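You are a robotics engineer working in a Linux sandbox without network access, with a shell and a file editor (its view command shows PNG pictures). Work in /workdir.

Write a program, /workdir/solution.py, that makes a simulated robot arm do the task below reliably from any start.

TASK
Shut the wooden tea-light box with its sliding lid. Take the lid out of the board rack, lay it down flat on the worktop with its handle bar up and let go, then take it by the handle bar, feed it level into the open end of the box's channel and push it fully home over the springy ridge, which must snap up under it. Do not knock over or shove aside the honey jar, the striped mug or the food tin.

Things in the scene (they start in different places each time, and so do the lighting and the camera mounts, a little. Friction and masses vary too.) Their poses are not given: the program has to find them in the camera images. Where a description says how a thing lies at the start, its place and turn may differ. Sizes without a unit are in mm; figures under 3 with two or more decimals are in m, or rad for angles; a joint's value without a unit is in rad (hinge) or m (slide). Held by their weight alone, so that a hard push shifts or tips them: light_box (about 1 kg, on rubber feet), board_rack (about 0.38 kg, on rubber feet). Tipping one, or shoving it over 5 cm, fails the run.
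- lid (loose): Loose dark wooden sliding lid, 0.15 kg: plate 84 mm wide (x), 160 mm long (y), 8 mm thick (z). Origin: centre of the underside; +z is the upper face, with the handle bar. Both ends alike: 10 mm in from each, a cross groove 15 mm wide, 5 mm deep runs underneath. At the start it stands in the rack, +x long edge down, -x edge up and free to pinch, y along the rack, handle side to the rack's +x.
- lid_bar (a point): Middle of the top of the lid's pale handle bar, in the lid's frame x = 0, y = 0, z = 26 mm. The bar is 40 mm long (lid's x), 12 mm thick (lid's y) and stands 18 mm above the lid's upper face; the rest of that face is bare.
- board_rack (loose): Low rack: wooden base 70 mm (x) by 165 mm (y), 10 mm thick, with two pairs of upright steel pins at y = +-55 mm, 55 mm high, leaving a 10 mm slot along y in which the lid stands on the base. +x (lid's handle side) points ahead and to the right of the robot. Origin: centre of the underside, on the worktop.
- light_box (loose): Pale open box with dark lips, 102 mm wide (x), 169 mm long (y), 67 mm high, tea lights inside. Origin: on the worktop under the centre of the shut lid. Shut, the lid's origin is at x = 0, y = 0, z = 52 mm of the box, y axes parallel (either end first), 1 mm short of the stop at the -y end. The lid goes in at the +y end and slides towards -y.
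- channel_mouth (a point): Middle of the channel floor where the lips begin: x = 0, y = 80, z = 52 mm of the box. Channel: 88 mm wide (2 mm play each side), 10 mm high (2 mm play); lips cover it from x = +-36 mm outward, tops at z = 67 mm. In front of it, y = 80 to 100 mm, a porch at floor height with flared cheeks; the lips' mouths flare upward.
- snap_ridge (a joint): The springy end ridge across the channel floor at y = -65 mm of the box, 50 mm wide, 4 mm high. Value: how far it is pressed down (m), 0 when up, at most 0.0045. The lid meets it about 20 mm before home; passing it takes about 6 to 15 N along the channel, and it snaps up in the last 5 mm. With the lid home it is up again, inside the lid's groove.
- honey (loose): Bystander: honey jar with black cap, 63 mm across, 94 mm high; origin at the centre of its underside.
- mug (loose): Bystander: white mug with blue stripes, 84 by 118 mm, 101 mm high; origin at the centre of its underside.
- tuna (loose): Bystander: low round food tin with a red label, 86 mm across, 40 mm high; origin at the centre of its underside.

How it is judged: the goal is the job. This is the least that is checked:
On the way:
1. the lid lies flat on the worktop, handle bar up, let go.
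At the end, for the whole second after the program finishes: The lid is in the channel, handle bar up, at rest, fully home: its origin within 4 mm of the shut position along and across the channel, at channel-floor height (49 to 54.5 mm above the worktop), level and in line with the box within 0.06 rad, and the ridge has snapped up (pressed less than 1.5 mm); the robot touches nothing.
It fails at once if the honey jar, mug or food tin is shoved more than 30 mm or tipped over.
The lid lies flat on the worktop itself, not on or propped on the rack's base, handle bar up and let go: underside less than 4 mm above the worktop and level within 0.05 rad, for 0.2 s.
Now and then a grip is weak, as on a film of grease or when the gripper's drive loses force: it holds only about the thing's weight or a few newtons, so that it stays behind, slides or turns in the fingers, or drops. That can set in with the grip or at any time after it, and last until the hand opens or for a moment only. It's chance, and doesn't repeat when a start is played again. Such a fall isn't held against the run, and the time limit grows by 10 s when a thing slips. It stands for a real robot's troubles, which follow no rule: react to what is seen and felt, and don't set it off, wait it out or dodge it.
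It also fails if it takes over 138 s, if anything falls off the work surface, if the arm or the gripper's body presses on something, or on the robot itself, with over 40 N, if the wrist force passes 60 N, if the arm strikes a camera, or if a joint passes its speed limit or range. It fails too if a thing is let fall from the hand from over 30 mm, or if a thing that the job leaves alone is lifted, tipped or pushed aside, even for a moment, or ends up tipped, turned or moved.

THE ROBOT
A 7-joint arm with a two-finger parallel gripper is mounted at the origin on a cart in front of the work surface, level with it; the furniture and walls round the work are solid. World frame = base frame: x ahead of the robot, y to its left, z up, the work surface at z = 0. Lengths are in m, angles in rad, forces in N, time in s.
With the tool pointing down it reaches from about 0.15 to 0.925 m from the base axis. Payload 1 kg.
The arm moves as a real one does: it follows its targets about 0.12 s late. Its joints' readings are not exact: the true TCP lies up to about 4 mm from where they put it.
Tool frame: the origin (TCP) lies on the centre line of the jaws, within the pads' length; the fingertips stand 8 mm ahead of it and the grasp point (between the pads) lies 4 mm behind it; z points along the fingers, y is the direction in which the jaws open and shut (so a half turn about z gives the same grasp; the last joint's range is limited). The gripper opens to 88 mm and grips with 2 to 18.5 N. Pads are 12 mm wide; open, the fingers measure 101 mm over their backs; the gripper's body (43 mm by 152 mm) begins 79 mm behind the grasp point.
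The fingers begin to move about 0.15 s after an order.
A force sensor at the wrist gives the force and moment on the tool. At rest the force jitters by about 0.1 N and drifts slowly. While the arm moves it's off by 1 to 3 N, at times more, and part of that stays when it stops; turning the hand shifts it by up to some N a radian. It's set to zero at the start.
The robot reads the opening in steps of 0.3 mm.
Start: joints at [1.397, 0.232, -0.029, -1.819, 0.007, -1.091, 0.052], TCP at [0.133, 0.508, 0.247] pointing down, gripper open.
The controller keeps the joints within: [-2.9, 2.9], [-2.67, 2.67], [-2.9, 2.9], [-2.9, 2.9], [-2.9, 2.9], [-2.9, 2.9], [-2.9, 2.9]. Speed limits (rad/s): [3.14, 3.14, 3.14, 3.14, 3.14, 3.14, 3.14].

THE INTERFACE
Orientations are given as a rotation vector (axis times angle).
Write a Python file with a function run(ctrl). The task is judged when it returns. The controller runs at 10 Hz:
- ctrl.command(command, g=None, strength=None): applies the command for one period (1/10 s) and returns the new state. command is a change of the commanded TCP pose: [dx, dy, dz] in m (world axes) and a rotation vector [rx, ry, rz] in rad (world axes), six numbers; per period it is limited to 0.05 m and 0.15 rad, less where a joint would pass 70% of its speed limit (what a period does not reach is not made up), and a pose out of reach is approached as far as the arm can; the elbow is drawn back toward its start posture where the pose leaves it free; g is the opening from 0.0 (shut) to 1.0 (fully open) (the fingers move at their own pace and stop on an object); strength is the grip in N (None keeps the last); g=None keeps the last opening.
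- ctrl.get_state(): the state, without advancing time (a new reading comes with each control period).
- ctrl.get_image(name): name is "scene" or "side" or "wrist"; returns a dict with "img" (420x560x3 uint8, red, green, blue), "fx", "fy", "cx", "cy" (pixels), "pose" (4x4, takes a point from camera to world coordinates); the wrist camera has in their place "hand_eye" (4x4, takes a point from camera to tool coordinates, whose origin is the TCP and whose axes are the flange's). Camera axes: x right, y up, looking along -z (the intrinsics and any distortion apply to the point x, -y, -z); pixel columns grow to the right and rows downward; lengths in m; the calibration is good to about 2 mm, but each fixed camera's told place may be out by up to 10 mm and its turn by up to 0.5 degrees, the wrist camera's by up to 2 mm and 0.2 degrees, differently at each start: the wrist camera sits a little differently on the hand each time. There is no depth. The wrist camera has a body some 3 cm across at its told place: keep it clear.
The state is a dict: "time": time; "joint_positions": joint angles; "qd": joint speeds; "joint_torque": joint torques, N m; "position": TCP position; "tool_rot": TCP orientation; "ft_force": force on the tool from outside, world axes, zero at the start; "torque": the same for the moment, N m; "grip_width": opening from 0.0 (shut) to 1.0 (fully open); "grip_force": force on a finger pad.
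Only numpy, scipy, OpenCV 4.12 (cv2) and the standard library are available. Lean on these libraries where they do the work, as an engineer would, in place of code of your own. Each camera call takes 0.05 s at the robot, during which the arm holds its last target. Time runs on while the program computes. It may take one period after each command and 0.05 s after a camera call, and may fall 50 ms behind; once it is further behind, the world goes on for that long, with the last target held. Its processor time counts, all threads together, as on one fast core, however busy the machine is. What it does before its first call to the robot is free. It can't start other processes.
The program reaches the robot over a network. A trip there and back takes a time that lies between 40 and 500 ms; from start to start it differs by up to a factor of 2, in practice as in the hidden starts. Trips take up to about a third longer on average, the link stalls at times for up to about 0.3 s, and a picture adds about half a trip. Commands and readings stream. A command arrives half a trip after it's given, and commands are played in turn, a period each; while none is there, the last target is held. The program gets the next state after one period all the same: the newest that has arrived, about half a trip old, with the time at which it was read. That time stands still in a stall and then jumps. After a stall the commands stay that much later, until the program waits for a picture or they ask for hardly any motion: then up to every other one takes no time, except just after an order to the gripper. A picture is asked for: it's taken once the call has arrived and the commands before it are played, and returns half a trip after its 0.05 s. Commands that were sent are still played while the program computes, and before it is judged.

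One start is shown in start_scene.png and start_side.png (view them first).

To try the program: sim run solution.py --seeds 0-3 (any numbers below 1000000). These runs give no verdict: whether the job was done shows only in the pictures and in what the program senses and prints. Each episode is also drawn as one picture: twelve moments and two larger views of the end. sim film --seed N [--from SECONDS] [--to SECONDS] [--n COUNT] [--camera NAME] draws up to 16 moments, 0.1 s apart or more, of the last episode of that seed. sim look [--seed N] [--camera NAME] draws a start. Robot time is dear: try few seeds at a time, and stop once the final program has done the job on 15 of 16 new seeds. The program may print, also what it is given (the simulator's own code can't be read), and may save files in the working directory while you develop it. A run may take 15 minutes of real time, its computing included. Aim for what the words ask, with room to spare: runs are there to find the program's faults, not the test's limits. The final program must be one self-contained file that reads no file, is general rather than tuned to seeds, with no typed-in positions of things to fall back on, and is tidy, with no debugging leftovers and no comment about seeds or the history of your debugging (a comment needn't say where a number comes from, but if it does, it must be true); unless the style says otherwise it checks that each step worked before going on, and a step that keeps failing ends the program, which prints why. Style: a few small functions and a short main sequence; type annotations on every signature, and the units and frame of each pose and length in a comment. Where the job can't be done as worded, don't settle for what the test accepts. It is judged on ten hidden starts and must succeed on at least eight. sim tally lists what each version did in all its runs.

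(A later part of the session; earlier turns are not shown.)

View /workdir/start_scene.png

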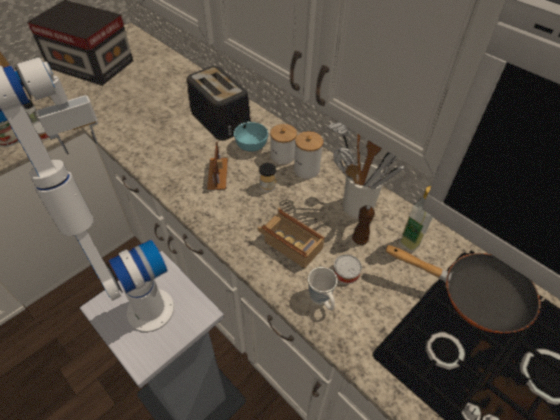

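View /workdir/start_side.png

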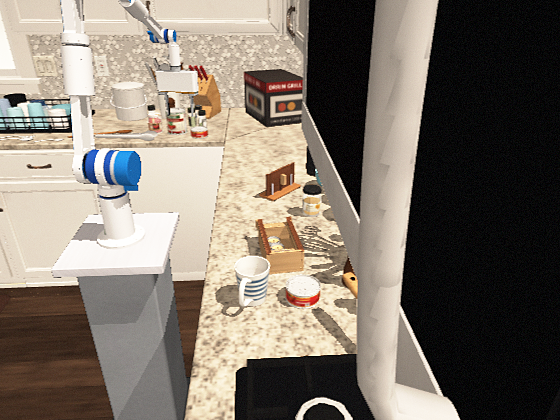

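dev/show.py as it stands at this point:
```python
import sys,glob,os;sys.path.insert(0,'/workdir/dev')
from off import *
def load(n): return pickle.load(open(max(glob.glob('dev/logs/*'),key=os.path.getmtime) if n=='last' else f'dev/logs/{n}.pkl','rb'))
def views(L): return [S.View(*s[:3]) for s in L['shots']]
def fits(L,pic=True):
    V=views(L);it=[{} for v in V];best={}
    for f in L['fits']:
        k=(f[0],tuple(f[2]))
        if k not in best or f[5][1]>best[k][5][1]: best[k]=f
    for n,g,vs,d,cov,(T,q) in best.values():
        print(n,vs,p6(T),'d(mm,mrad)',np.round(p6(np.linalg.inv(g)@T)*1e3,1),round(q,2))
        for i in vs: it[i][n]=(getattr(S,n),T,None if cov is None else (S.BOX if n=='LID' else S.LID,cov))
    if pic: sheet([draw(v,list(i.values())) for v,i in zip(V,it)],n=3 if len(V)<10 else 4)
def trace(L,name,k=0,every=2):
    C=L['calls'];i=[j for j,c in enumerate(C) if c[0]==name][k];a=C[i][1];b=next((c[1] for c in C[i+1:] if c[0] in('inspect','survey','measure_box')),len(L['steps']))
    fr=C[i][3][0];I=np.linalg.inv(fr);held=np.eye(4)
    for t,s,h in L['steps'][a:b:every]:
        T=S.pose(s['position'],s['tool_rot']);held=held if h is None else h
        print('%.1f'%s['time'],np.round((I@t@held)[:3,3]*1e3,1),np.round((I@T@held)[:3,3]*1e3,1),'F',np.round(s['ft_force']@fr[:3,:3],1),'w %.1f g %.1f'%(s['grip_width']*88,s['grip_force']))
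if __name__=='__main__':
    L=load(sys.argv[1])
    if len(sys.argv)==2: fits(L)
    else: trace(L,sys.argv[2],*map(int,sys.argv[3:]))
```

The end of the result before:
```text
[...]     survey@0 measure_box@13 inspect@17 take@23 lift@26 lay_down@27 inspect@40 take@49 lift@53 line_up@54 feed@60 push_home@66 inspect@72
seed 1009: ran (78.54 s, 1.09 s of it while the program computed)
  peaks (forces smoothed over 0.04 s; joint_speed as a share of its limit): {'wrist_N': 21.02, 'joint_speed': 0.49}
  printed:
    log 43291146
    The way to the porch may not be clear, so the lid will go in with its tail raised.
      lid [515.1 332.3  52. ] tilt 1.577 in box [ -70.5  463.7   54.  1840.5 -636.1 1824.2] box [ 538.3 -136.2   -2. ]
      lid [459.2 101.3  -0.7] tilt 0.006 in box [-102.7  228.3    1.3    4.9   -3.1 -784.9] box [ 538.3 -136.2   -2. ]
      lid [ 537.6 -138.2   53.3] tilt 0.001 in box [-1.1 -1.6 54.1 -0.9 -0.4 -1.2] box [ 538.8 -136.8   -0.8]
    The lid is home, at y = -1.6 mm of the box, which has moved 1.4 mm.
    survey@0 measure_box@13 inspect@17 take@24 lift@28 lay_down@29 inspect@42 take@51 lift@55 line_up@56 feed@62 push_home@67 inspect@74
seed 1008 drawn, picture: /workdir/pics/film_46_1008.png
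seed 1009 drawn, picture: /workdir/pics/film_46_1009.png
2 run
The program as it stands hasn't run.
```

```bash
cd /workdir && sim tally | tail -2; python3 dev/show.py 43291113; python3 dev/show.py 43291113 feed 0 2; echo; python3 dev/show.py 43291146 feed 0 2 | head -36; cat > dev/dif.py <<'E'
import cv2,numpy as np,glob,sys,os
rows=[]
for s in sys.argv[1:]:
    im=cv2.imread(max(glob.glob(f'pics/film_*_{s}.png'),key=os.path.getmtime))
    a=im[:225,:300];b=im[450:675,900:]
    d=cv2.cvtColor(np.clip(cv2.absdiff(a,b).max(2)*5.,0,255).astype('uint8'),cv2.COLOR_GRAY2BGR)
    r=[cv2.resize(x[60:190,90:230],(420,390)) for x in(a,d)]+[cv2.resize(im[-450:,:600],(520,390))]
    r=np.hstack(r);cv2.putText(r,s,(5,380),0,.9,(0,255,255),2);rows.append(r)
cv2.imwrite('dev/e1.png',np.vstack(rows))
E
python3 dev/dif.py 1008 1009
```

View /workdir/dev/m.png

View /workdir/dev/e1.png

```text
version 17, dev/w.py: 2 runs, on seeds 1008-1009; peak wrist force 27 N, highest fall 0 mm, largest shift of a thing to be left alone 0 mm
The program as it stands hasn't run.
BOX [0, 1, 2] [ 0.4464 -0.0216  0.0017 -0.     -0.      0.1296] d(mm,mrad) [-1.7 -2.6  1.7 -0.  -0.   1.8] 0.64
BOX [3] [ 0.4489 -0.0226  0.0012 -0.     -0.      0.1299] d(mm,mrad) [ 2.4 -1.3 -0.5 -0.   0.   0.3] 0.89
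LID [0, 1, 2] [ 0.4419  0.222   0.0521  1.0132  1.3236 -1.0152] d(mm,mrad) [-0.1 -2.3 -3.7 15.1  0.6 -2. ] 0.74
LID [4] [ 0.4453  0.2221  0.0542  1.0111  1.3377 -1.0076] d(mm,mrad) [-2.2  3.3  0.8 -8.5 10.4 -3.8] 0.86
LID [5] [ 0.4398  0.36    0.0402 -0.003  -0.0008  2.2394] d(mm,mrad) [ 0.2  0.1  0.2 -0.6  1.2  4.1] 0.92
LID [6] [ 0.4422  0.3589  0.0011 -0.0038 -0.0027  2.2272] d(mm,mrad) [-1.4 -0.3  1.7 -0.3 -1.4 -7.3] 0.99
LID [7] [0.4282 0.1357 0.0912 0.0015 0.0044 0.1308] d(mm,mrad) [ 0.1 -0.3  0.1  2.2  3.6  2. ] 0.93
BOX [7] [ 0.4473 -0.0228  0.0019 -0.     -0.      0.1261] d(mm,mrad) [-1.6  0.   0.7  0.   0.  -3.8] 0.96
BOX [8] [ 0.4545 -0.0226  0.0017 -0.      0.      0.1274] d(mm,mrad) [ 7.1  7.3 -0.2 -0.   0.   1.3] 0.97
LID [8] [ 0.4507 -0.0244  0.0549 -0.001  -0.0007  0.1252] d(mm,mrad) [ -3.9 -11.9   1.1  -1.   -0.7  -2.2] 0.89
59.7 [ -0.  186.7 104.2] [  1.  159.6  89.4] F [ 0.2 -0.2 -1.8] w 11.6 g 18.5
60.0 [ -0.  185.7  95.5] [ -0.5 165.1  91. ] F [ 1.1 -0.8 -1.2] w 11.6 g 18.5
60.3 [ -0.  184.4  84.5] [ -1.  179.6 100. ] F [-0.  -0.3 -1.5] w 11.6 g 18.5
60.4 [ -0.  183.8  79.6] [ -0.4 183.5 103.1] F [ 0.4 -0.5 -1.7] w 11.6 g 18.5
60.5 [ -0.  180.8  78.8] [  0.3 185.9 104. ] F [-0.2 -0.3 -1.5] w 11.6 g 18.5
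60.8 [ -0.  177.8  78. ] [  0.3 185.4  92.3] F [ 0.6 -0.2 -2. ] w 11.6 g 18.5
61.1 [ -0.  174.8  77.1] [ -0.2 183.9  81.3] F [ 0.8 -0.2 -1.9] w 11.6 g 18.5
61.2 [ -0.  171.8  76.3] [ -0.1 183.2  79.6] F [ 0.7 -0.1 -1.8] w 11.6 g 18.5
61.5 [ -0.  168.8  75.4] [ -0.  180.3  78.5] F [ 0.5 -0.2 -1.6] w 11.6 g 18.5
61.6 [ -0.  166.1  73.5] [ -0.  177.7  77.9] F [ 0.8 -0.3 -1.9] w 11.6 g 18.5
61.8 [ -0.  164.   69.9] [ -0.  174.5  77. ] F [ 0.8 -0.3 -1.5] w 11.6 g 18.5
62.1 [ -0.  161.8  66.1] [ -0.  170.3  75.9] F [ 0.5 -0.1 -1.7] w 11.6 g 18.5
62.3 [ -0.  159.3  62.4] [  0.  166.8  74.8] F [ 0.6 -0.3 -2.2] w 11.6 g 18.5
62.4 [ -0.  156.6  59.6] [  0.1 164.7  73.2] F [ 0.6 -0.8 -1.5] w 11.6 g 18.5
62.6 [ -0.  153.6  59. ] [ -0.1 162.9  69.1] F [-0.1 -0.6 -1.7] w 11.6 g 18.5
62.9 [ -0.  150.7  58.3] [ -0.1 160.2  64.5] F [ 0.3 -0.8 -1.6] w 11.6 g 18.5
63.0 [ -0.  147.7  57.7] [ -0.1 158.3  61.5] F [ 0.4 -0.4 -1.9] w 11.6 g 18.5
63.1 [  0.  144.8  57.1] [ -0.2 156.9  59.9] F [ 0.6 -0.4 -1.7] w 11.6 g 18.5
63.3 [ -0.  138.8  56.5] [ -0.1 154.5  59.2] F [ 0.7 -0.3 -1.7] w 11.6 g 18.5
63.6 [ -0.  132.8  55.9] [ -0.  149.7  58.2] F [ 0.4 -0.3 -1.3] w 11.6 g 18.5
63.8 [ -0.  126.8  55.3] [ -0.1 147.3  57.7] F [ 0.6 -0.3 -1.8] w 11.6 g 18.5
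64.1 [ -0.  120.9  54.7] [ -0.1 143.1  56.9] F [ 0.5 -0.3 -1.4] w 11.6 g 18.5
64.2 [ -0.  114.9  54.5] [ -0.2 138.3  56.4] F [ 0.6 -0.7 -1.7] w 11.6 g 18.5
64.4 [ -0.  108.9  54.3] [ -0.1 133.7  55.9] F [ 0.6 -0.3 -1.7] w 11.6 g 18.5
64.7 [ -0.  102.9  54.1] [ -0.1 124.6  55.1] F [ 0.3 -0.8 -2. ] w 11.6 g 18.5
64.8 [ 0.  96.9 53.9] [ -0.1 119.1  54.7] F [ 0.4 -0.3 -1.9] w 11.6 g 18.5
64.9 [-0.  90.9 53.7] [ -0.1 117.4  54.6] F [ 0.6 -0.2 -2. ] w 11.6 g 18.5
65.1 [-0.  84.9 53.6] [ -0.1 111.4  54.4] F [ 0.5 -0.4 -1.7] w 11.6 g 18.5
65.5 [ 0.  78.9 53.4] [ -0.1 101.1  54. ] F [ 0.4 -0.1 -2.1] w 11.6 g 18.5
65.6 [-0.  72.9 53. ] [-0.1 97.9 53.9] F [ 0.6 -0.6 -1.8] w 11.6 g 18.5
65.8 [ 0.  69.4 50.1] [-0.1 91.9 53.7] F [ 0.6 -0.1 -2. ] w 11.6 g 18.5
66.0 [ 0.1 68.4 49.6] [-0.1 83.9 53.5] F [ 0.5 -0.5 -1.8] w 11.6 g 18.5
66.3 [ 0.1 67.4 49.2] [-0.  76.6 53.2] F [ 0.2 -0.9 -1.8] w 11.6 g 18.5
66.5 [ 0.1 66.4 48.8] [ 0.  70.9 52.7] F [ 0.7 -0.5 -1.8] w 11.6 g 18.5
66.7 [ 0.  65.4 48.5] [ 0.9 69.2 51.7] F [-1.3  2.3 10.1] w 11.6 g 18.5
66.8 [-0.3 64.4 48.3] [ 1.6 68.  51.7] F [-0.8  2.4 11. ] w 11.6 g 18.5
67.0 [-0.6 63.4 48.1] [ 2.1 67.2 51.6] F [-1.   3.  13.6] w 11.6 g 18.5
67.3 [-1.1 62.4 48.1] [ 2.7 66.2 51.6] F [-1.5  2.9 15.2] w 11.6 g 18.5
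67.4 [-1.6 61.4 48. ] [ 3.  65.7 51.6] F [-1.4  3.5 16.4] w 11.6 g 18.5
67.7 [-1.9 45.  48. ] [ 3.2 65.3 51.6] F [-2.2  4.9 19.4] w 11.6 g 18.5
67.8 [-1.9 -2.  48. ] [ 3.2 65.2 51.6] F [-3.6  6.5 23.4] w 11.6 g 18.5
68.1 [-1.9 -2.5 48. ] [ 3.2 64.8 51.6] F [-3.8  6.3 22.6] w 11.6 g 18.5
68.2 [-1.9 -3.5 48. ] [ 3.2 63.8 51.6] F [-3.   5.9 21.6] w 11.6 g 18.5
68.4 [-1.9 -4.5 48. ] [ 3.3 56.  51.6] F [-1.4  5.3 20. ] w 11.6 g 18.5
68.6 [-1.9 -5.  48. ] [ 3.6 20.6 51.6] F [-0.1  6.2 18.9] w 11.6 g 18.5
68.9 [-1.9 -5.  48. ] [ 3.2 -2.1 51.6] F [ 0.9  5.4 16.7] w 11.6 g 18.5
69.1 [-1.9 -5.  48. ] [ 3.2 -2.1 51.6] F [ 0.1  6.2 18.4] w 11.6 g 18.5
69.1 [-1.9 -5.  48. ] [ 3.2 -2.1 51.6] F [-0.3  6.8 19.6] w 11.6 g 18.5
69.5 [-0.2 -4.  49.9] [ 3.2 -2.1 51.6] F [-1.6  8.4 23.5] w 11.6 g 18.5
69.7 [ 2.7 -2.4 52.9] [ 3.2 -2.1 51.6] F [-2.2  8.6 25.3] w 11.6 g 18.5
69.8 [ 3.2 -2.1 53.4] [ 3.2 -2.1 51.6] F [-2.2  8.5 24.3] w 11.6 g 18.5
70.0 [ 3.2 -2.1 53.4] [ 3.2 -2.1 51.6] F [-2.7  8.6 24.1] w 11.6 g 18.5
70.4 [ 3.2 -2.1 53.4] [ 3.1 -2.1 51.8] F [0.8 3.  1.6] w 11.6 g 18.5
70.5 [ 3.2 -2.1 53.4] [ 2.6 -2.1 51.9] F [ 0.9  2.3 -1.5] w 11.6 g 18.5
70.7 [ 3.2 -2.1 53.4] [ 2.1 -2.1 52.4] F [ 0.6  2.5 -2.2] w 11.6 g 18.5
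71.0 [ 3.2 -2.1 53.4] [ 2.4 -3.4 53.4] F [ 0.6 -0.4 -0.2] w 35.2 g 0.0
71.1 [ 3.2 -2.1 53.4] [ 2.4 -3.5 53.4] F [ 0.6 -0.3 -0.2] w 39.9 g 0.0
71.3 [ 3.2 -2.1 53.4] [ 2.5 -2.9 53.4] F [ 0.4 -0.2 -0. ] w 39.9 g 0.0
71.5 [ 3.  -2.1 69.7] [ 3.  -2.3 53.4] F [ 0.3 -0.5  0.1] w 39.9 g 0.0
71.7 [  2.6  -2.  102.2] [ 3.1 -2.2 53.4] F [ 0.2 -0.3  0.2] w 39.9 g 0.0
71.9 [  2.4  -2.  118.4] [ 3.3 -2.2 53.5] F [ 0.4 -0.3 -0.1] w 39.9 g 0.0

61.6 [  0.  186.7 104.2] [  2.2 160.3  88.3] F [-0.6  0.1 -1.4] w 11.6 g 18.5
61.8 [  0.  185.7  95.5] [  2.5 167.6  92.2] F [-1.3 -0.3 -1.8] w 11.6 g 18.5
61.9 [  0.  184.4  84.5] [  1.6 176.6  97.8] F [-0.2 -0.1 -1.6] w 11.6 g 18.5
62.1 [ -0.  183.8  79.6] [  1.5 184.  104. ] F [-0.4  0.2 -1.4] w 11.6 g 18.5
62.4 [ -0.  180.8  78.8] [  0.6 186.5 101.9] F [-0.6  0.2 -1.2] w 11.6 g 18.5
62.6 [ -0.  177.8  78. ] [ -0.  185.8  91.3] F [-0.3 -0.1 -0.9] w 11.6 g 18.5
62.7 [  0.  174.8  77.1] [ -0.2 185.1  84.7] F [-0.4  0.2 -1.4] w 11.6 g 18.5
63.0 [ -0.  171.8  76.3] [ -0.  183.4  79.4] F [-0.6  0.4 -1.6] w 11.6 g 18.5
63.2 [ -0.  168.8  75.4] [  0.1 179.9  78.6] F [-0.5  0.3 -1.3] w 11.6 g 18.5
63.3 [  0.  166.1  73.5] [  0.  178.9  78.3] F [-0.7  0.3 -1.4] w 11.6 g 18.5
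63.5 [ -0.  164.   69.9] [ -0.  176.   77.5] F [-0.6  0.1 -1.4] w 11.6 g 18.5
63.8 [ -0.  161.8  66.1] [ -0.  172.2  76.4] F [-0.4 -0.2 -1.4] w 11.6 g 18.5
64.0 [ -0.  159.3  62.4] [ -0.  169.2  75.6] F [-0.6  0.1 -1.6] w 11.6 g 18.5
64.2 [  0.  156.6  59.6] [  0.2 165.   73.8] F [-0.5 -0.1 -1.4] w 11.6 g 18.5
64.4 [ -0.  153.6  59. ] [  0.  163.8  70.7] F [-0.5  0.4 -1.8] w 11.6 g 18.5
64.6 [ -0.  150.7  58.3] [ -0.2 162.1  66.4] F [-0.5 -0.1 -1.3] w 11.6 g 18.5
64.8 [ -0.  147.7  57.7] [ -0.4 159.8  62.7] F [-0.7  0.1 -1.7] w 11.6 g 18.5
64.9 [ -0.  144.8  57.1] [ -0.7 158.1  60. ] F [-0.9  0.  -1.7] w 11.6 g 18.5
65.1 [ -0.  138.8  56.5] [ -0.3 154.9  59.1] F [-0.5 -0.2 -1.8] w 11.6 g 18.5
65.3 [  0.  132.8  55.9] [  0.1 151.9  58.7] F [-0.4  0.2 -1.6] w 11.6 g 18.5
65.6 [ -0.  126.8  55.3] [  0.6 148.3  58.1] F [-0.5  0.3 -1.5] w 11.6 g 18.5
65.7 [ -0.  120.9  54.7] [  0.2 145.9  57.5] F [-0.5  0.5 -1.3] w 11.6 g 18.5
65.9 [ -0.  114.9  54.5] [ -0.  142.3  56.8] F [-0.1  0.4 -1.3] w 11.6 g 18.5
66.2 [ -0.  108.9  54.3] [ -0.1 134.9  56. ] F [ 0.1  0.3 -1.1] w 11.6 g 18.5
66.4 [ -0.  102.9  54.1] [ -0.  128.4  55.4] F [-0.5 -0.1 -1.1] w 11.6 g 18.5
66.6 [-0.  96.9 53.9] [ -0.  122.3  54.9] F [-0.8 -0.  -1.3] w 11.6 g 18.5
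66.8 [ 0.  90.9 53.7] [ -0.  115.8  54.5] F [-0.7  0.2 -1.5] w 11.6 g 18.5
67.0 [-0.  84.9 53.6] [ -0.  109.5  54.3] F [-0.3  0.2 -1.4] w 11.6 g 18.5
67.2 [-0.  78.9 53.4] [ -0.  103.2  54.1] F [-0.8  0.2 -1.3] w 11.6 g 18.5
67.3 [ 0.  72.9 53. ] [-0.  98.8 53.9] F [-0.5  0.  -1.4] w 11.6 g 18.5
67.6 [ 0.  69.4 50.1] [-0.  91.3 53.7] F [-0.6  0.  -1.5] w 11.6 g 18.5
67.7 [ 0.  68.4 49.6] [-0.  87.  53.6] F [-0.7  0.4 -1.3] w 11.6 g 18.5
68.0 [ 0.  67.4 49.2] [-0.  80.5 53.4] F [-0.8 -0.2 -1.7] w 11.6 g 18.5
68.1 [ 0.  66.4 48.8] [-0.  75.2 53.1] F [-0.8  0.1 -1.7] w 11.6 g 18.5
68.3 [ 0.  65.4 48.3] [ 0.1 70.6 52.4] F [-0.8  0.3 -0. ] w 11.6 g 18.5
68.6 [-0.2 64.4 48. ] [ 1.3 69.4 52.2] F [-2.3  3.2 10.1] w 11.6 g 18.5
```

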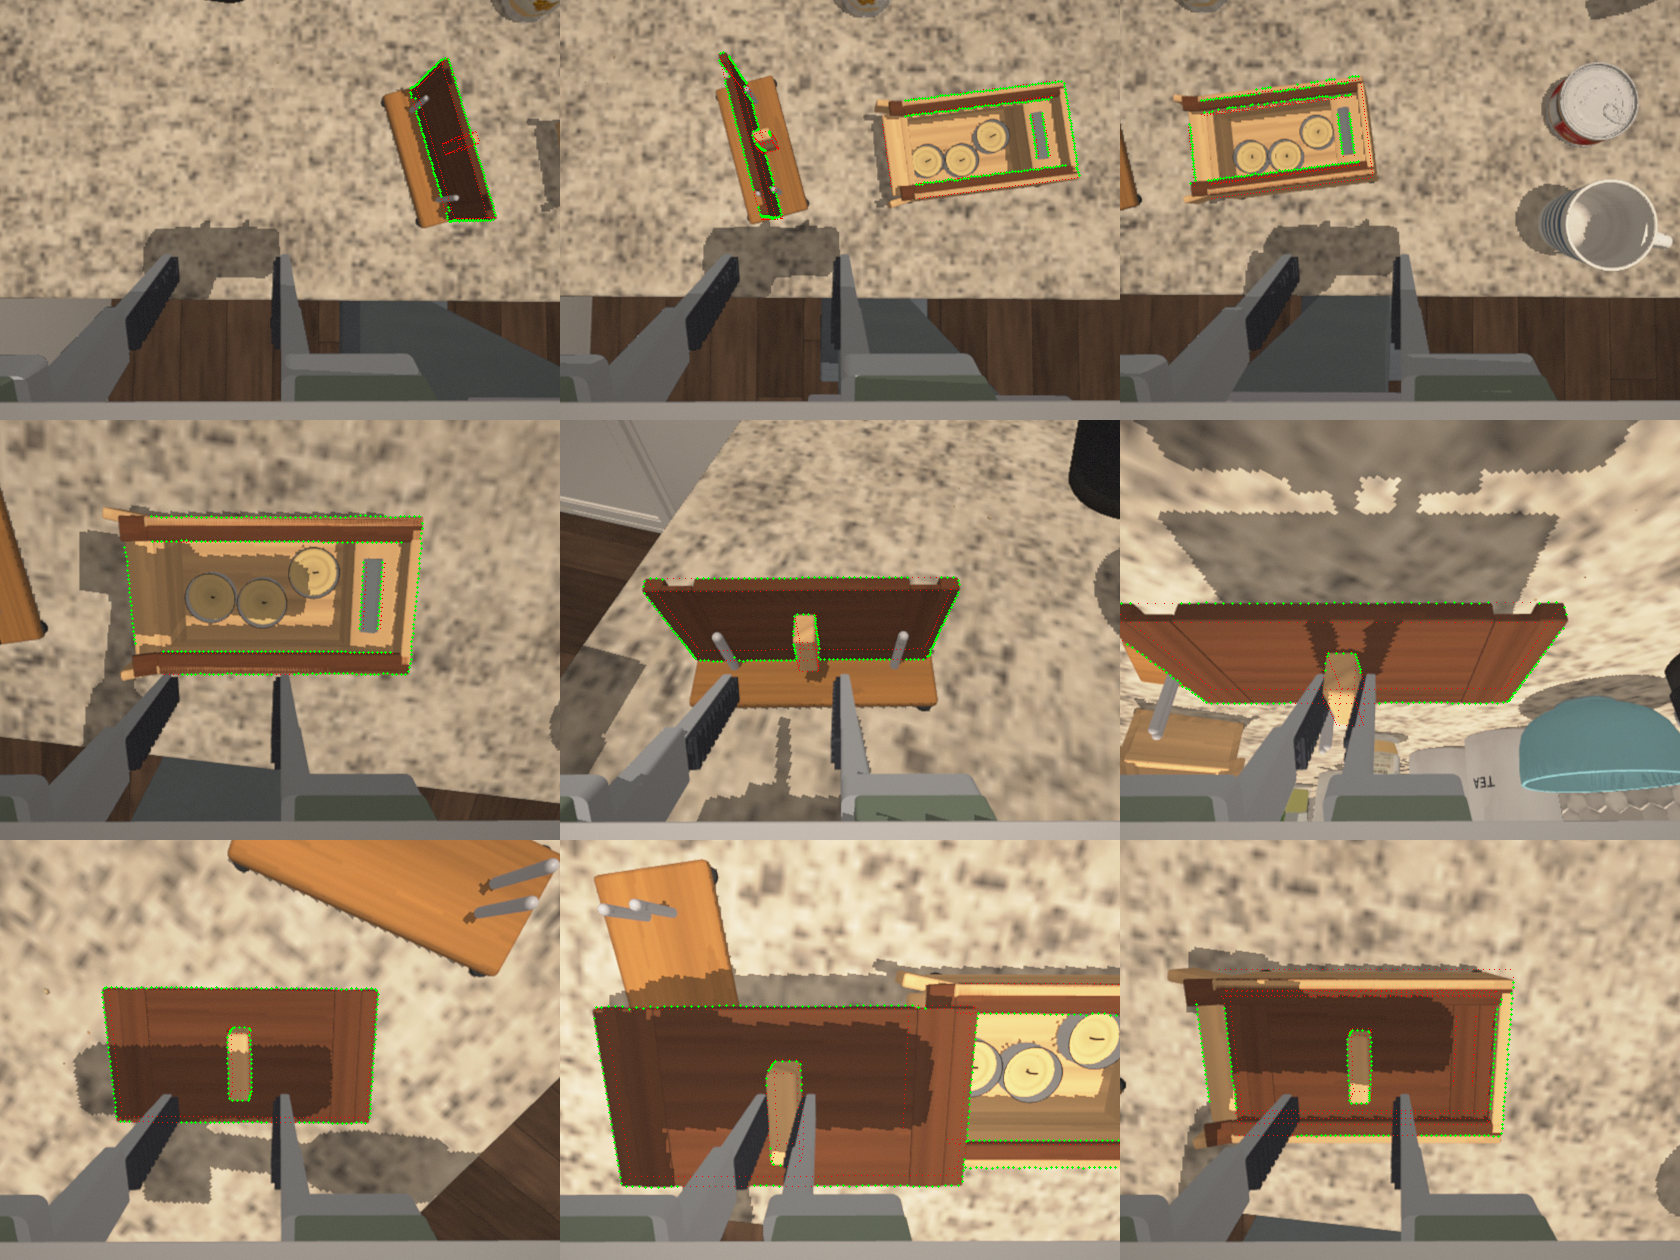

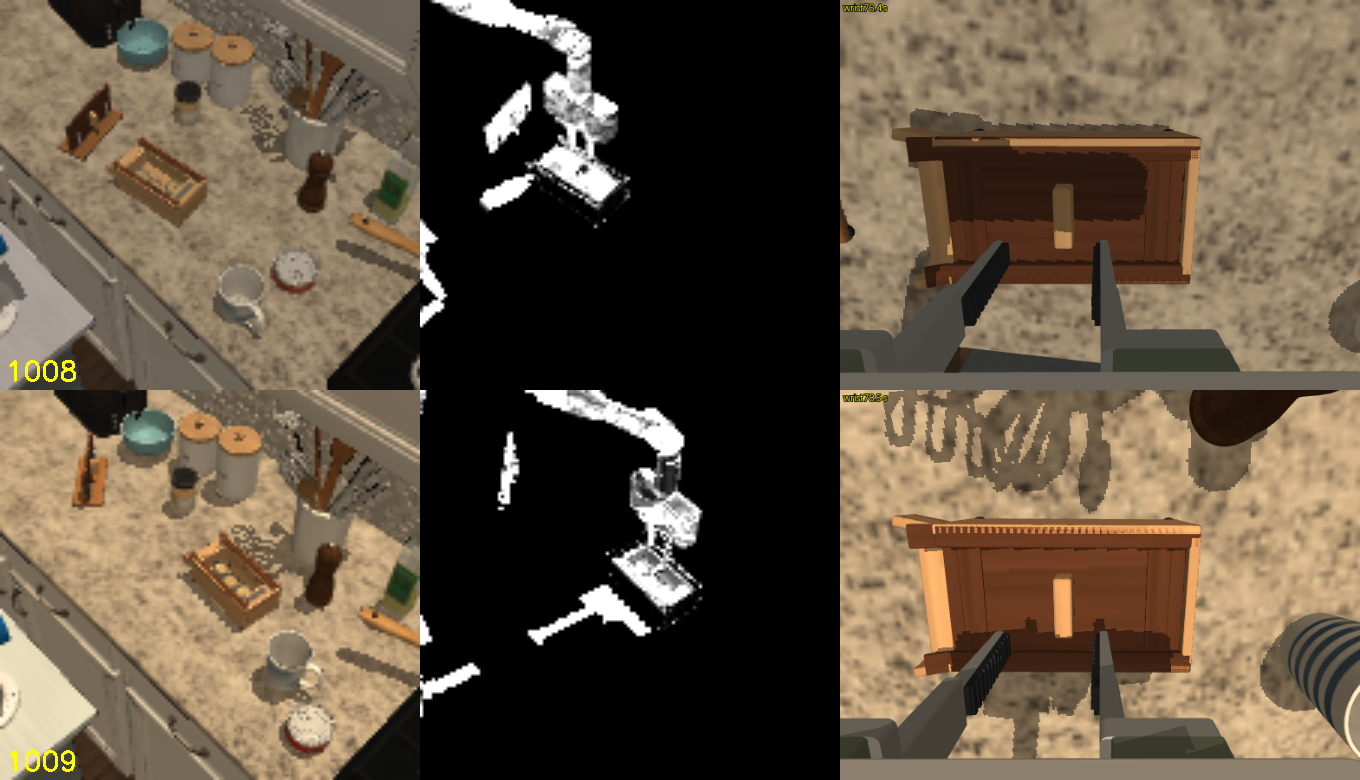

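```bash
cd /workdir && sim run dev/w.py --seeds 19,1002 2>&1 | tail -30; sim tally | tail -2; python3 dev/dif.py 19 1002; cat dev/refit.py
```

View /workdir/dev/e1.png

```text
seed 19: ran (77.46 s, 1.21 s of it while the program computed)
  peaks (forces smoothed over 0.04 s; joint_speed as a share of its limit): {'wrist_N': 22.46, 'joint_speed': 0.63}
  printed:
    log 34129214
    The way to the porch may not be clear, so the lid will go in with its tail raised.
      lid [484.5 226.4  52.8] tilt 1.583 in box [ -41.1  319.3   53.1 1600.4 -909.5 1573.9] box [470.4 -95.2  -0.3]
      lid [420.7 340.8  -0.4] tilt 0.005 in box [-123.6  421.1   -0.1    4.9   -0.7 -746.7] box [470.4 -95.2  -0.3]
      lid [470.7 -97.4  54.1] tilt 0.002 in box [ 0.1 -1.7 54.  -1.9 -0.2 -0.1] box [470.9 -95.7   0.1]
    The lid is home, at y = -1.7 mm of the box, which has moved 0.9 mm.
    survey@0 measure_box@13 inspect@17 take@23 lift@27 lay_down@28 inspect@42 take@50 lift@54 line_up@55 feed@60 push_home@66 inspect@73
seed 1002: ran (72.43 s, 1.15 s of it while the program computed)
  peaks (forces smoothed over 0.04 s; joint_speed as a share of its limit): {'wrist_N': 24.95, 'joint_speed': 0.64}
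  printed:
    log 33541232
      lid [478.  268.9  54. ] tilt 1.578 in box [   -5.    347.5    53.   1479.  -1013.   1460.9] box [460.5 -78.2   1.1]
      lid [400.2 378.6   1.5] tilt 0.007 in box [ -89.8  451.9    0.4    2.6    6.6 -774. ] box [460.5 -78.2   1.1]
      lid [459.8 -79.6  54.8] tilt 0.000 in box [-1.3 -1.3 53.3  0.  -0.  -0.3] box [461.1 -78.4   1.4]
    The lid is home, at y = -1.3 mm of the box, which has moved 0.8 mm.
    survey@0 measure_box@12 inspect@16 take@21 lift@24 lay_down@25 inspect@37 take@46 lift@50 line_up@51 feed@55 push_home@62 inspect@68
seed 19 drawn, picture: /workdir/pics/film_48_19.png
seed 1002 drawn, picture: /workdir/pics/film_48_1002.png
2 run
version 17, dev/w.py: 4 runs, on seeds 19,1002,1008-1009; peak wrist force 27 N, highest fall 0 mm, largest shift of a thing to be left alone 0 mm
The program as it stands hasn't run.
import sys;sys.path.insert(0,'dev')
from show import *
for n in sys.argv[1:]:
    L=load(n);V=views(L);best={}
    for f in L['fits']:
        k=(f[0],tuple(f[2]))
        if k not in best or f[5][1]>best[k][5][1]: best[k]=f
    o=[]
    for m,g,vs,d,cov,(T,q) in best.values():
        if len(vs)==1:
            T2,q2=S.fit(getattr(S,m),g,[V[i] for i in vs],d,None if cov is None else (S.BOX if m=='LID' else S.LID,cov));o.append('%s%d %.2f/%.2f(%.1f)'%(m[0],vs[0],q,q2,S.distance(T,T2)[0]*1e3))
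    C=L['calls'];dr=[]
    for i,c in enumerate(C[:-1]):
        if c[0]=='feed':
            F=np.array([s[1]['ft_force']@c[3][0][:3,1] for s in L['steps'][c[1]-8:C[i+1][1]]]);dr.append(round(float(np.convolve(F-F[:3].mean(),np.ones(3)/3).max()),1))
    print(n,*o,'drag',dr)
```

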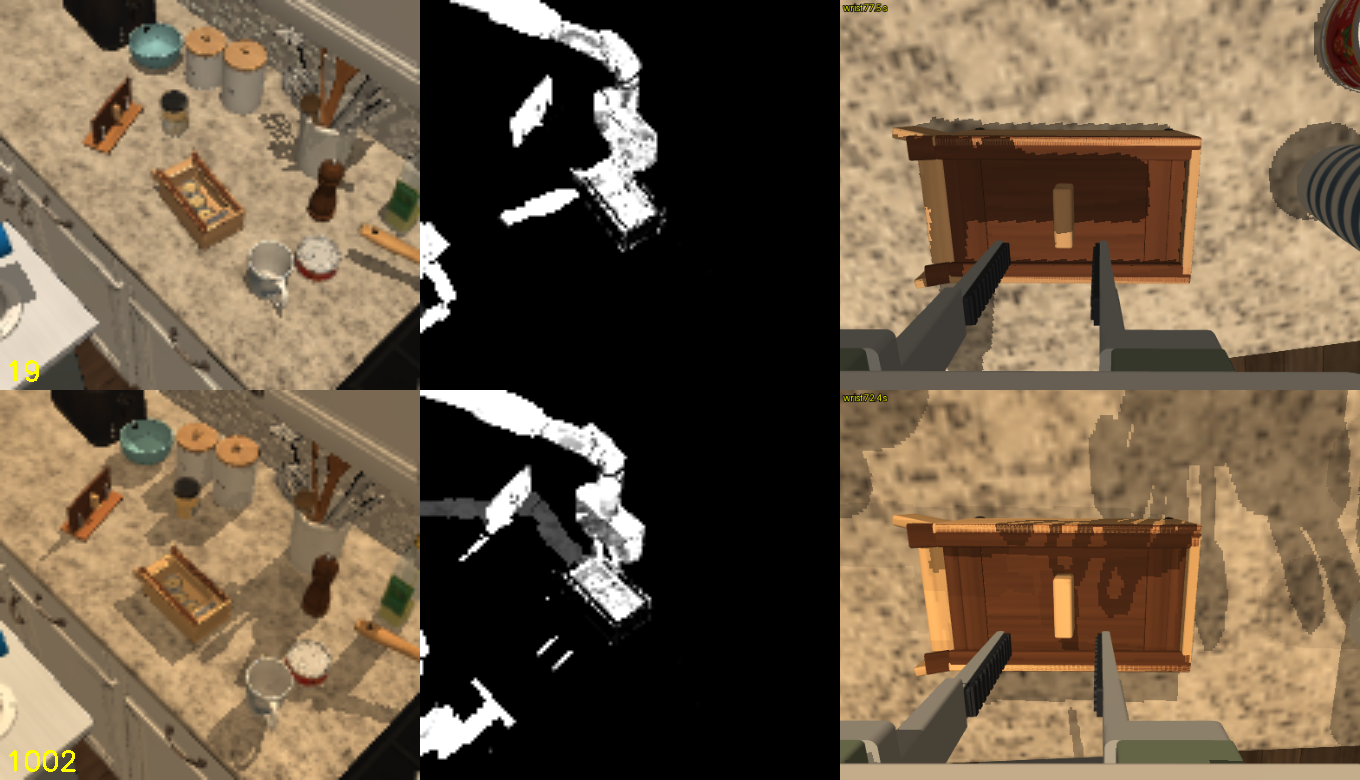

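```bash
cd /workdir && cat > dev/stab.py <<'E'
import sys;sys.path.insert(0,'dev')
from show import *
import glob
rng=np.random.default_rng(0)
for f in sorted(glob.glob('dev/logs/*.pkl'),key=os.path.getmtime)[5:]:
    L=pickle.load(open(f,'rb'))
    K=[x for x in L['fits'] if x[0]=='BOX' and x[4] is not None and x[3][1]<.001]
    F=[x for x in L['fits'] if x[0]=='BOX' and x[4] is not None and x[3][1]==.005]
    if not K or not F: continue
    V=views(L);m,g,vs,d,cov,(T,q)=K[0]
    R=[S.fit(S.BOX,g@S.pose(rng.normal(size=3)*(.001,.0005,.0006),(0,0,rng.normal()*.003)),[V[vs[0]]],S.KNOWN_BOX_DOUBT,(S.LID,cov)) for _ in range(12)]
    s='%s lineup q %.2f d %s minq %.2f maxdev %.1f'%(f[-12:-4],q,np.round(p6(np.linalg.inv(g)@T)[[0,2,5]]*1e3,1),min(r[1] for r in R),max(abs(p6(np.linalg.inv(T)@r[0])[[0,2]]).max() for r in R)*1e3)
    m,g,vs,d,cov,_=[x for x in F if x[2]==F[-1][2]][0]
    for dx in(.005,.002):
        D=[]
        for _ in range(6):
            g2=g@S.pose(rng.normal(size=3)*(.0007,.0005,.0003))
            b=S.best_fit(S.BOX,S.along(g2,(0,-.008,-.016,-.024)),V[vs[0]],(dx,)+S.SKID_DOUBT[1:],(S.LID,cov))
            D.append(np.nan if b is None else p6(np.linalg.inv(g)@b)[0]*1e3)
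        s+=' | %s'%np.round(D,1)
    print(s)
E
python3 dev/stab.py; python3 dev/show.py 33541232 >/dev/null
```

View /workdir/dev/m.png

```text
73333834 lineup q 0.93 d [-2.   0.9 -0.4] minq 0.99 maxdev 0.3 | [2.7 2.7 2.7 2.6 2.7 2.6] | [2.7 2.6 2.7 2.6 2.6 2.5]
76523381 lineup q 1.00 d [-1.2  1.4 -0.6] minq 0.99 maxdev 0.2 | [2.2 2.2 2.2 2.2 2.  2.2] | [2.  2.  2.  2.  2.2 2. ]
47843239 lineup q 1.00 d [-1.2  1.9 -0.2] minq 0.99 maxdev 0.2 | [2.1 2.1 2.1 2.2 2.1 2.3] | [2.  2.  2.2 2.1 2.1 2.1]
26829048 lineup q 0.67 d [-1.9 -0.  -0.3] minq 0.78 maxdev 0.5 | [2.2 2.2 2.2 2.1 2.3 2.2] | [2.1 2.1 2.2 2.1 2.2 2.1]
07969366 lineup q 0.99 d [-2.1  0.3 -0.5] minq 0.99 maxdev 0.2 | [2.2 2.3 2.3 2.3 2.3 2.3] | [2.1 2.3 2.2 2.1 2.2 2.2]
82375842 lineup q 0.99 d [-1.5  0.9  0.5] minq 0.96 maxdev 0.2 | [1.6 1.9 1.7 1.8 1.7 1.7] | [1.8 1.7 1.7 1.7 1.8 1.7]
71714453 lineup q 1.00 d [-2.4  0.6  0.8] minq 1.00 maxdev 0.2 | [3.  2.9 3.  3.2 3.2 3. ] | [3.1 3.  3.  2.9 3.  3. ]
19420775 lineup q 0.99 d [-2.2  0.4 -1.3] minq 0.99 maxdev 0.3 | [2.5 2.5 2.4 2.4 2.4 2.5] | [2.4 2.4 2.5 2.4 2.3 2.4]
43291113 lineup q 0.96 d [-1.6  0.7 -3.8] minq 0.31 maxdev 1.8 | [7.1 7.1 7.2 7.1 7.1 7.1] | [nan 6.5 nan nan nan nan]
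43291146 lineup q 1.00 d [-1.9  1.3  2.1] minq 1.00 maxdev 0.2 | [2.5 2.5 2.6 2.4 2.5 2.4] | [2.3 2.4 2.4 2.4 2.4 2.4]
33541232 lineup q 0.68 d [-2.2  0.4 -0.7] minq 0.65 maxdev 0.2 | [2.8 2.9 2.9 2.9 2.9 2.8] | [2.7 2.7 2.7 2.7 2.7 2.7]
34129214 lineup q 1.00 d [-2.3  0.7 -1.5] minq 0.99 maxdev 0.1 | [2.9 2.9 3.  2.9 2.9 2.9] | [2.8 2.9 2.8 2.9 2.8 2.9]
```

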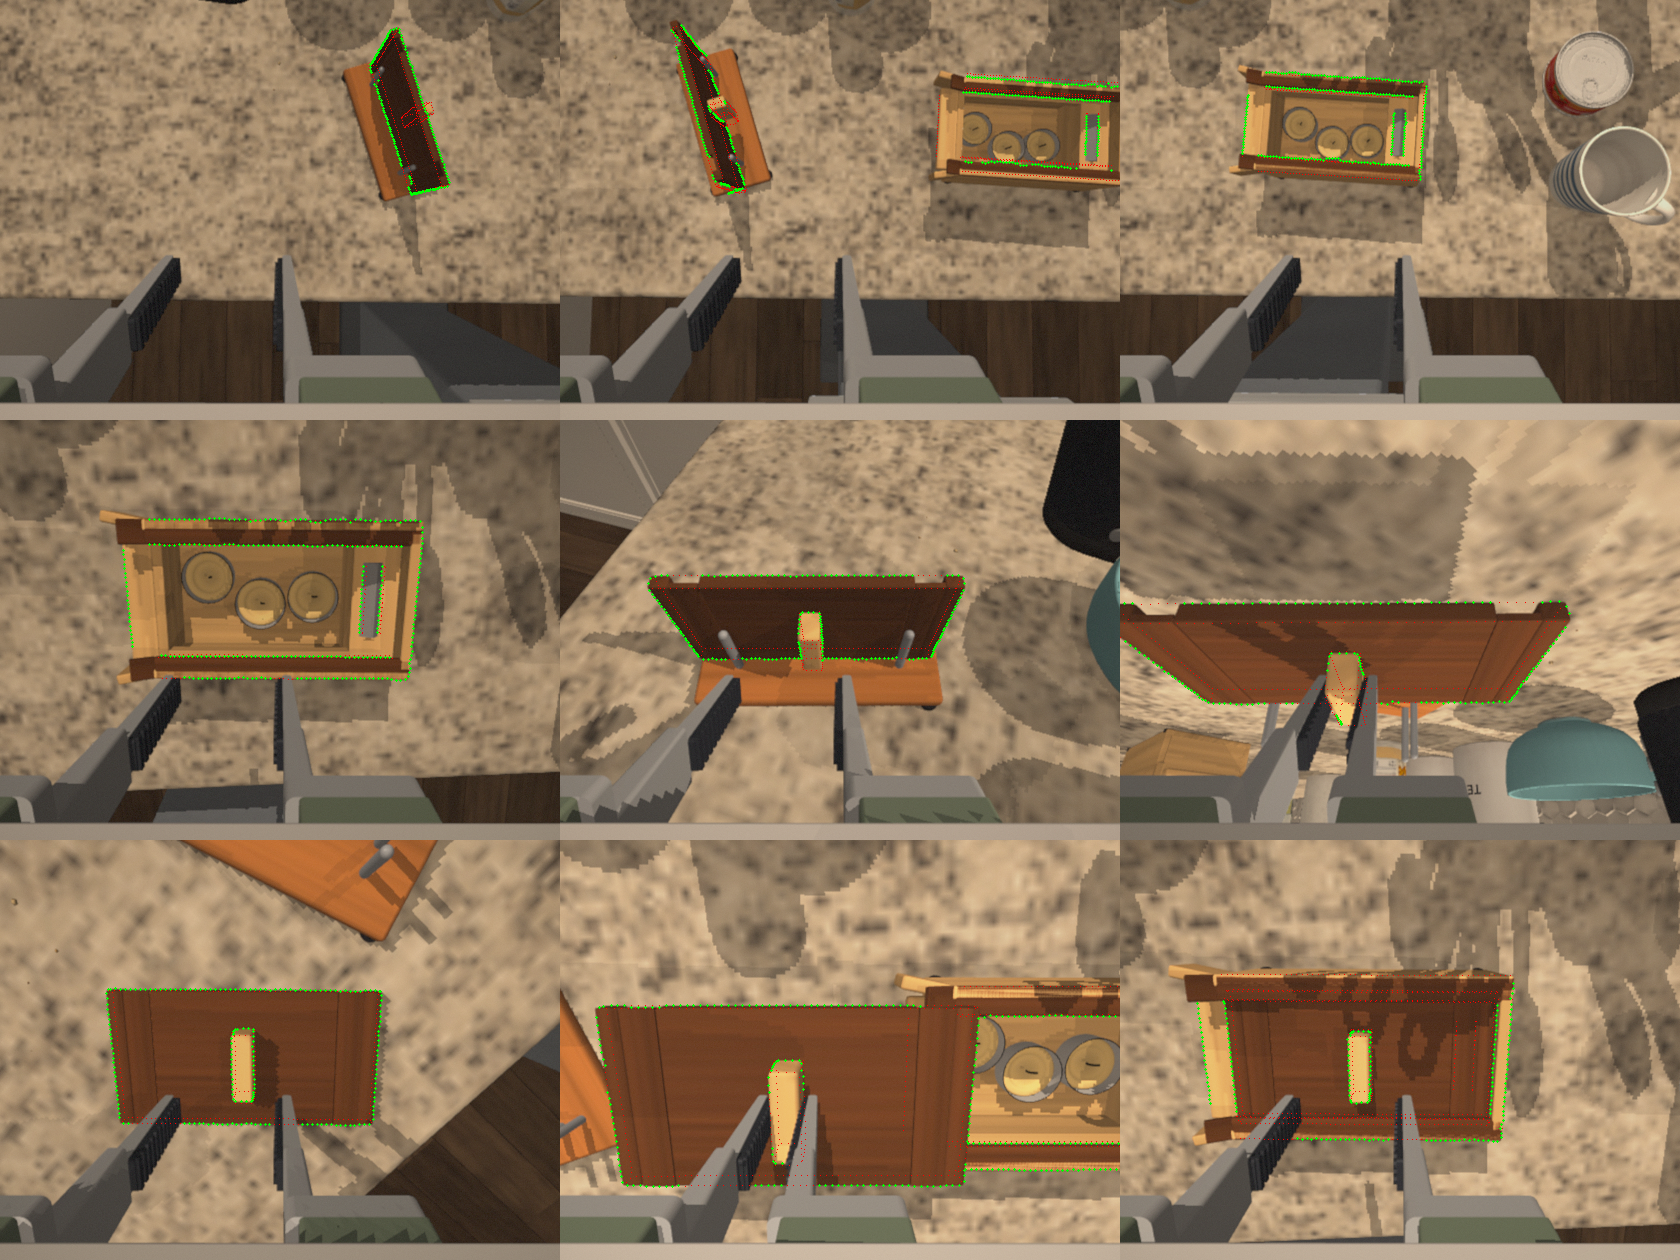

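```bash
cd /workdir && cat > dev/stab2.py <<'E'
import sys;sys.path.insert(0,'dev')
from show import *
import glob,copy
B2=copy.deepcopy(S.BOX);w=(B2.outline.contrast[:,0]==1);B2.outline.inside[w,S.DARK]=False
for f in sorted(glob.glob('dev/logs/*.pkl'),key=os.path.getmtime)[5:]:
    L=pickle.load(open(f,'rb'))
    K=[x for x in L['fits'] if x[0]=='BOX' and x[4] is not None and x[3][1]<.001]
    F=[x for x in L['fits'] if x[0]=='BOX' and x[4] is not None and x[3][1]==.005]
    if not K or not F: continue
    V=views(L);s=f[-12:-4]
    for B,xs in((S.BOX,(0,)),(S.BOX,(0,-.002,.002)),(B2,(0,))):
        rng=np.random.default_rng(0);m,g,vs,d,cov,(T,q)=K[0];R=[]
        for _ in range(14):
            g2=g@S.pose(rng.normal(size=3)*(.0012,.0005,.0007),(0,0,rng.normal()*.003))
            R.append(max((S.fit(B,g2@S.pose((x,0,0)),[V[vs[0]]],S.KNOWN_BOX_DOUBT,(S.LID,cov)) for x in xs),key=lambda r:r[1]))
        s+=' | minq %.2f dev %.1f'%(min(r[1] for r in R),max(abs(p6(np.linalg.inv(T)@r[0])[[0,2]]).max() for r in R)*1e3)
    m,g,vs,d,cov,_=[x for x in F if x[2]==F[-1][2]][0]
    for B in(S.BOX,B2):
        r=max((S.fit(B,x,[V[vs[0]]],S.SKID_DOUBT,(S.LID,cov)) for x in S.along(g,(0,-.008,-.016,-.024))),key=lambda r:r[1])
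        s+=' || %s %.2f'%(np.round(p6(np.linalg.inv(g)@r[0])[:2]*1e3,1),r[1])
    print(s)
E
python3 dev/stab2.py
```

```text
73333834 | minq 0.99 dev 0.3 | minq 0.99 dev 0.3 | minq 0.99 dev 0.3 || [ 2.7 -0.1] 1.00 || [ 2.7 -0.1] 0.99
76523381 | minq 1.00 dev 0.2 | minq 1.00 dev 0.2 | minq 0.99 dev 0.2 || [ 2.2 -0.2] 0.99 || [ 1.9 -0.2] 0.96
47843239 | minq 0.99 dev 0.2 | minq 0.99 dev 0.2 | minq 0.99 dev 0.2 || [ 2.2 -0.2] 0.99 || [ 2.2 -0.3] 0.97
26829048 | minq 0.80 dev 0.4 | minq 0.82 dev 0.4 | minq 0.84 dev 1.2 || [ 2.2 -0.2] 0.77 || [ 2.1 -0.2] 0.74
07969366 | minq 0.99 dev 0.3 | minq 0.99 dev 0.3 | minq 0.65 dev 1.7 || [ 2.3 -0.2] 0.99 || [ 2.3 -0.2] 0.98
82375842 | minq 0.96 dev 0.2 | minq 0.97 dev 0.2 | minq 0.96 dev 0.2 || [ 1.7 -0.3] 0.95 || [ 1.7 -0.3] 0.91
71714453 | minq 1.00 dev 0.2 | minq 1.00 dev 0.2 | minq 0.84 dev 1.3 || [ 3.1 -0.4] 0.89 || [ 3.1 -0.4] 0.89
19420775 | minq 0.99 dev 0.3 | minq 0.99 dev 0.3 | minq 0.72 dev 1.7 || [ 2.4 -0.3] 0.99 || [ 2.4 -0.3] 0.99
43291113 | minq 0.74 dev 0.5 | minq 0.83 dev 0.4 | minq 1.00 dev 0.3 || [ 7.1 -0.7] 0.97 || [ 2.1 -0.7] 0.98
43291146 | minq 0.99 dev 0.2 | minq 0.99 dev 0.2 | minq 0.99 dev 0.2 || [ 2.5 -0.5] 1.00 || [ 2.4 -0.5] 0.95
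33541232 | minq 0.64 dev 0.3 | minq 0.64 dev 0.3 | minq 0.64 dev 0.2 || [ 2.9 -0.2] 0.99 || [ 2.9 -0.2] 0.92
34129214 | minq 1.00 dev 0.2 | minq 1.00 dev 0.2 | minq 1.00 dev 0.2 || [ 2.9 -0.4] 0.96 || [ 2.9 -0.4] 0.95
```

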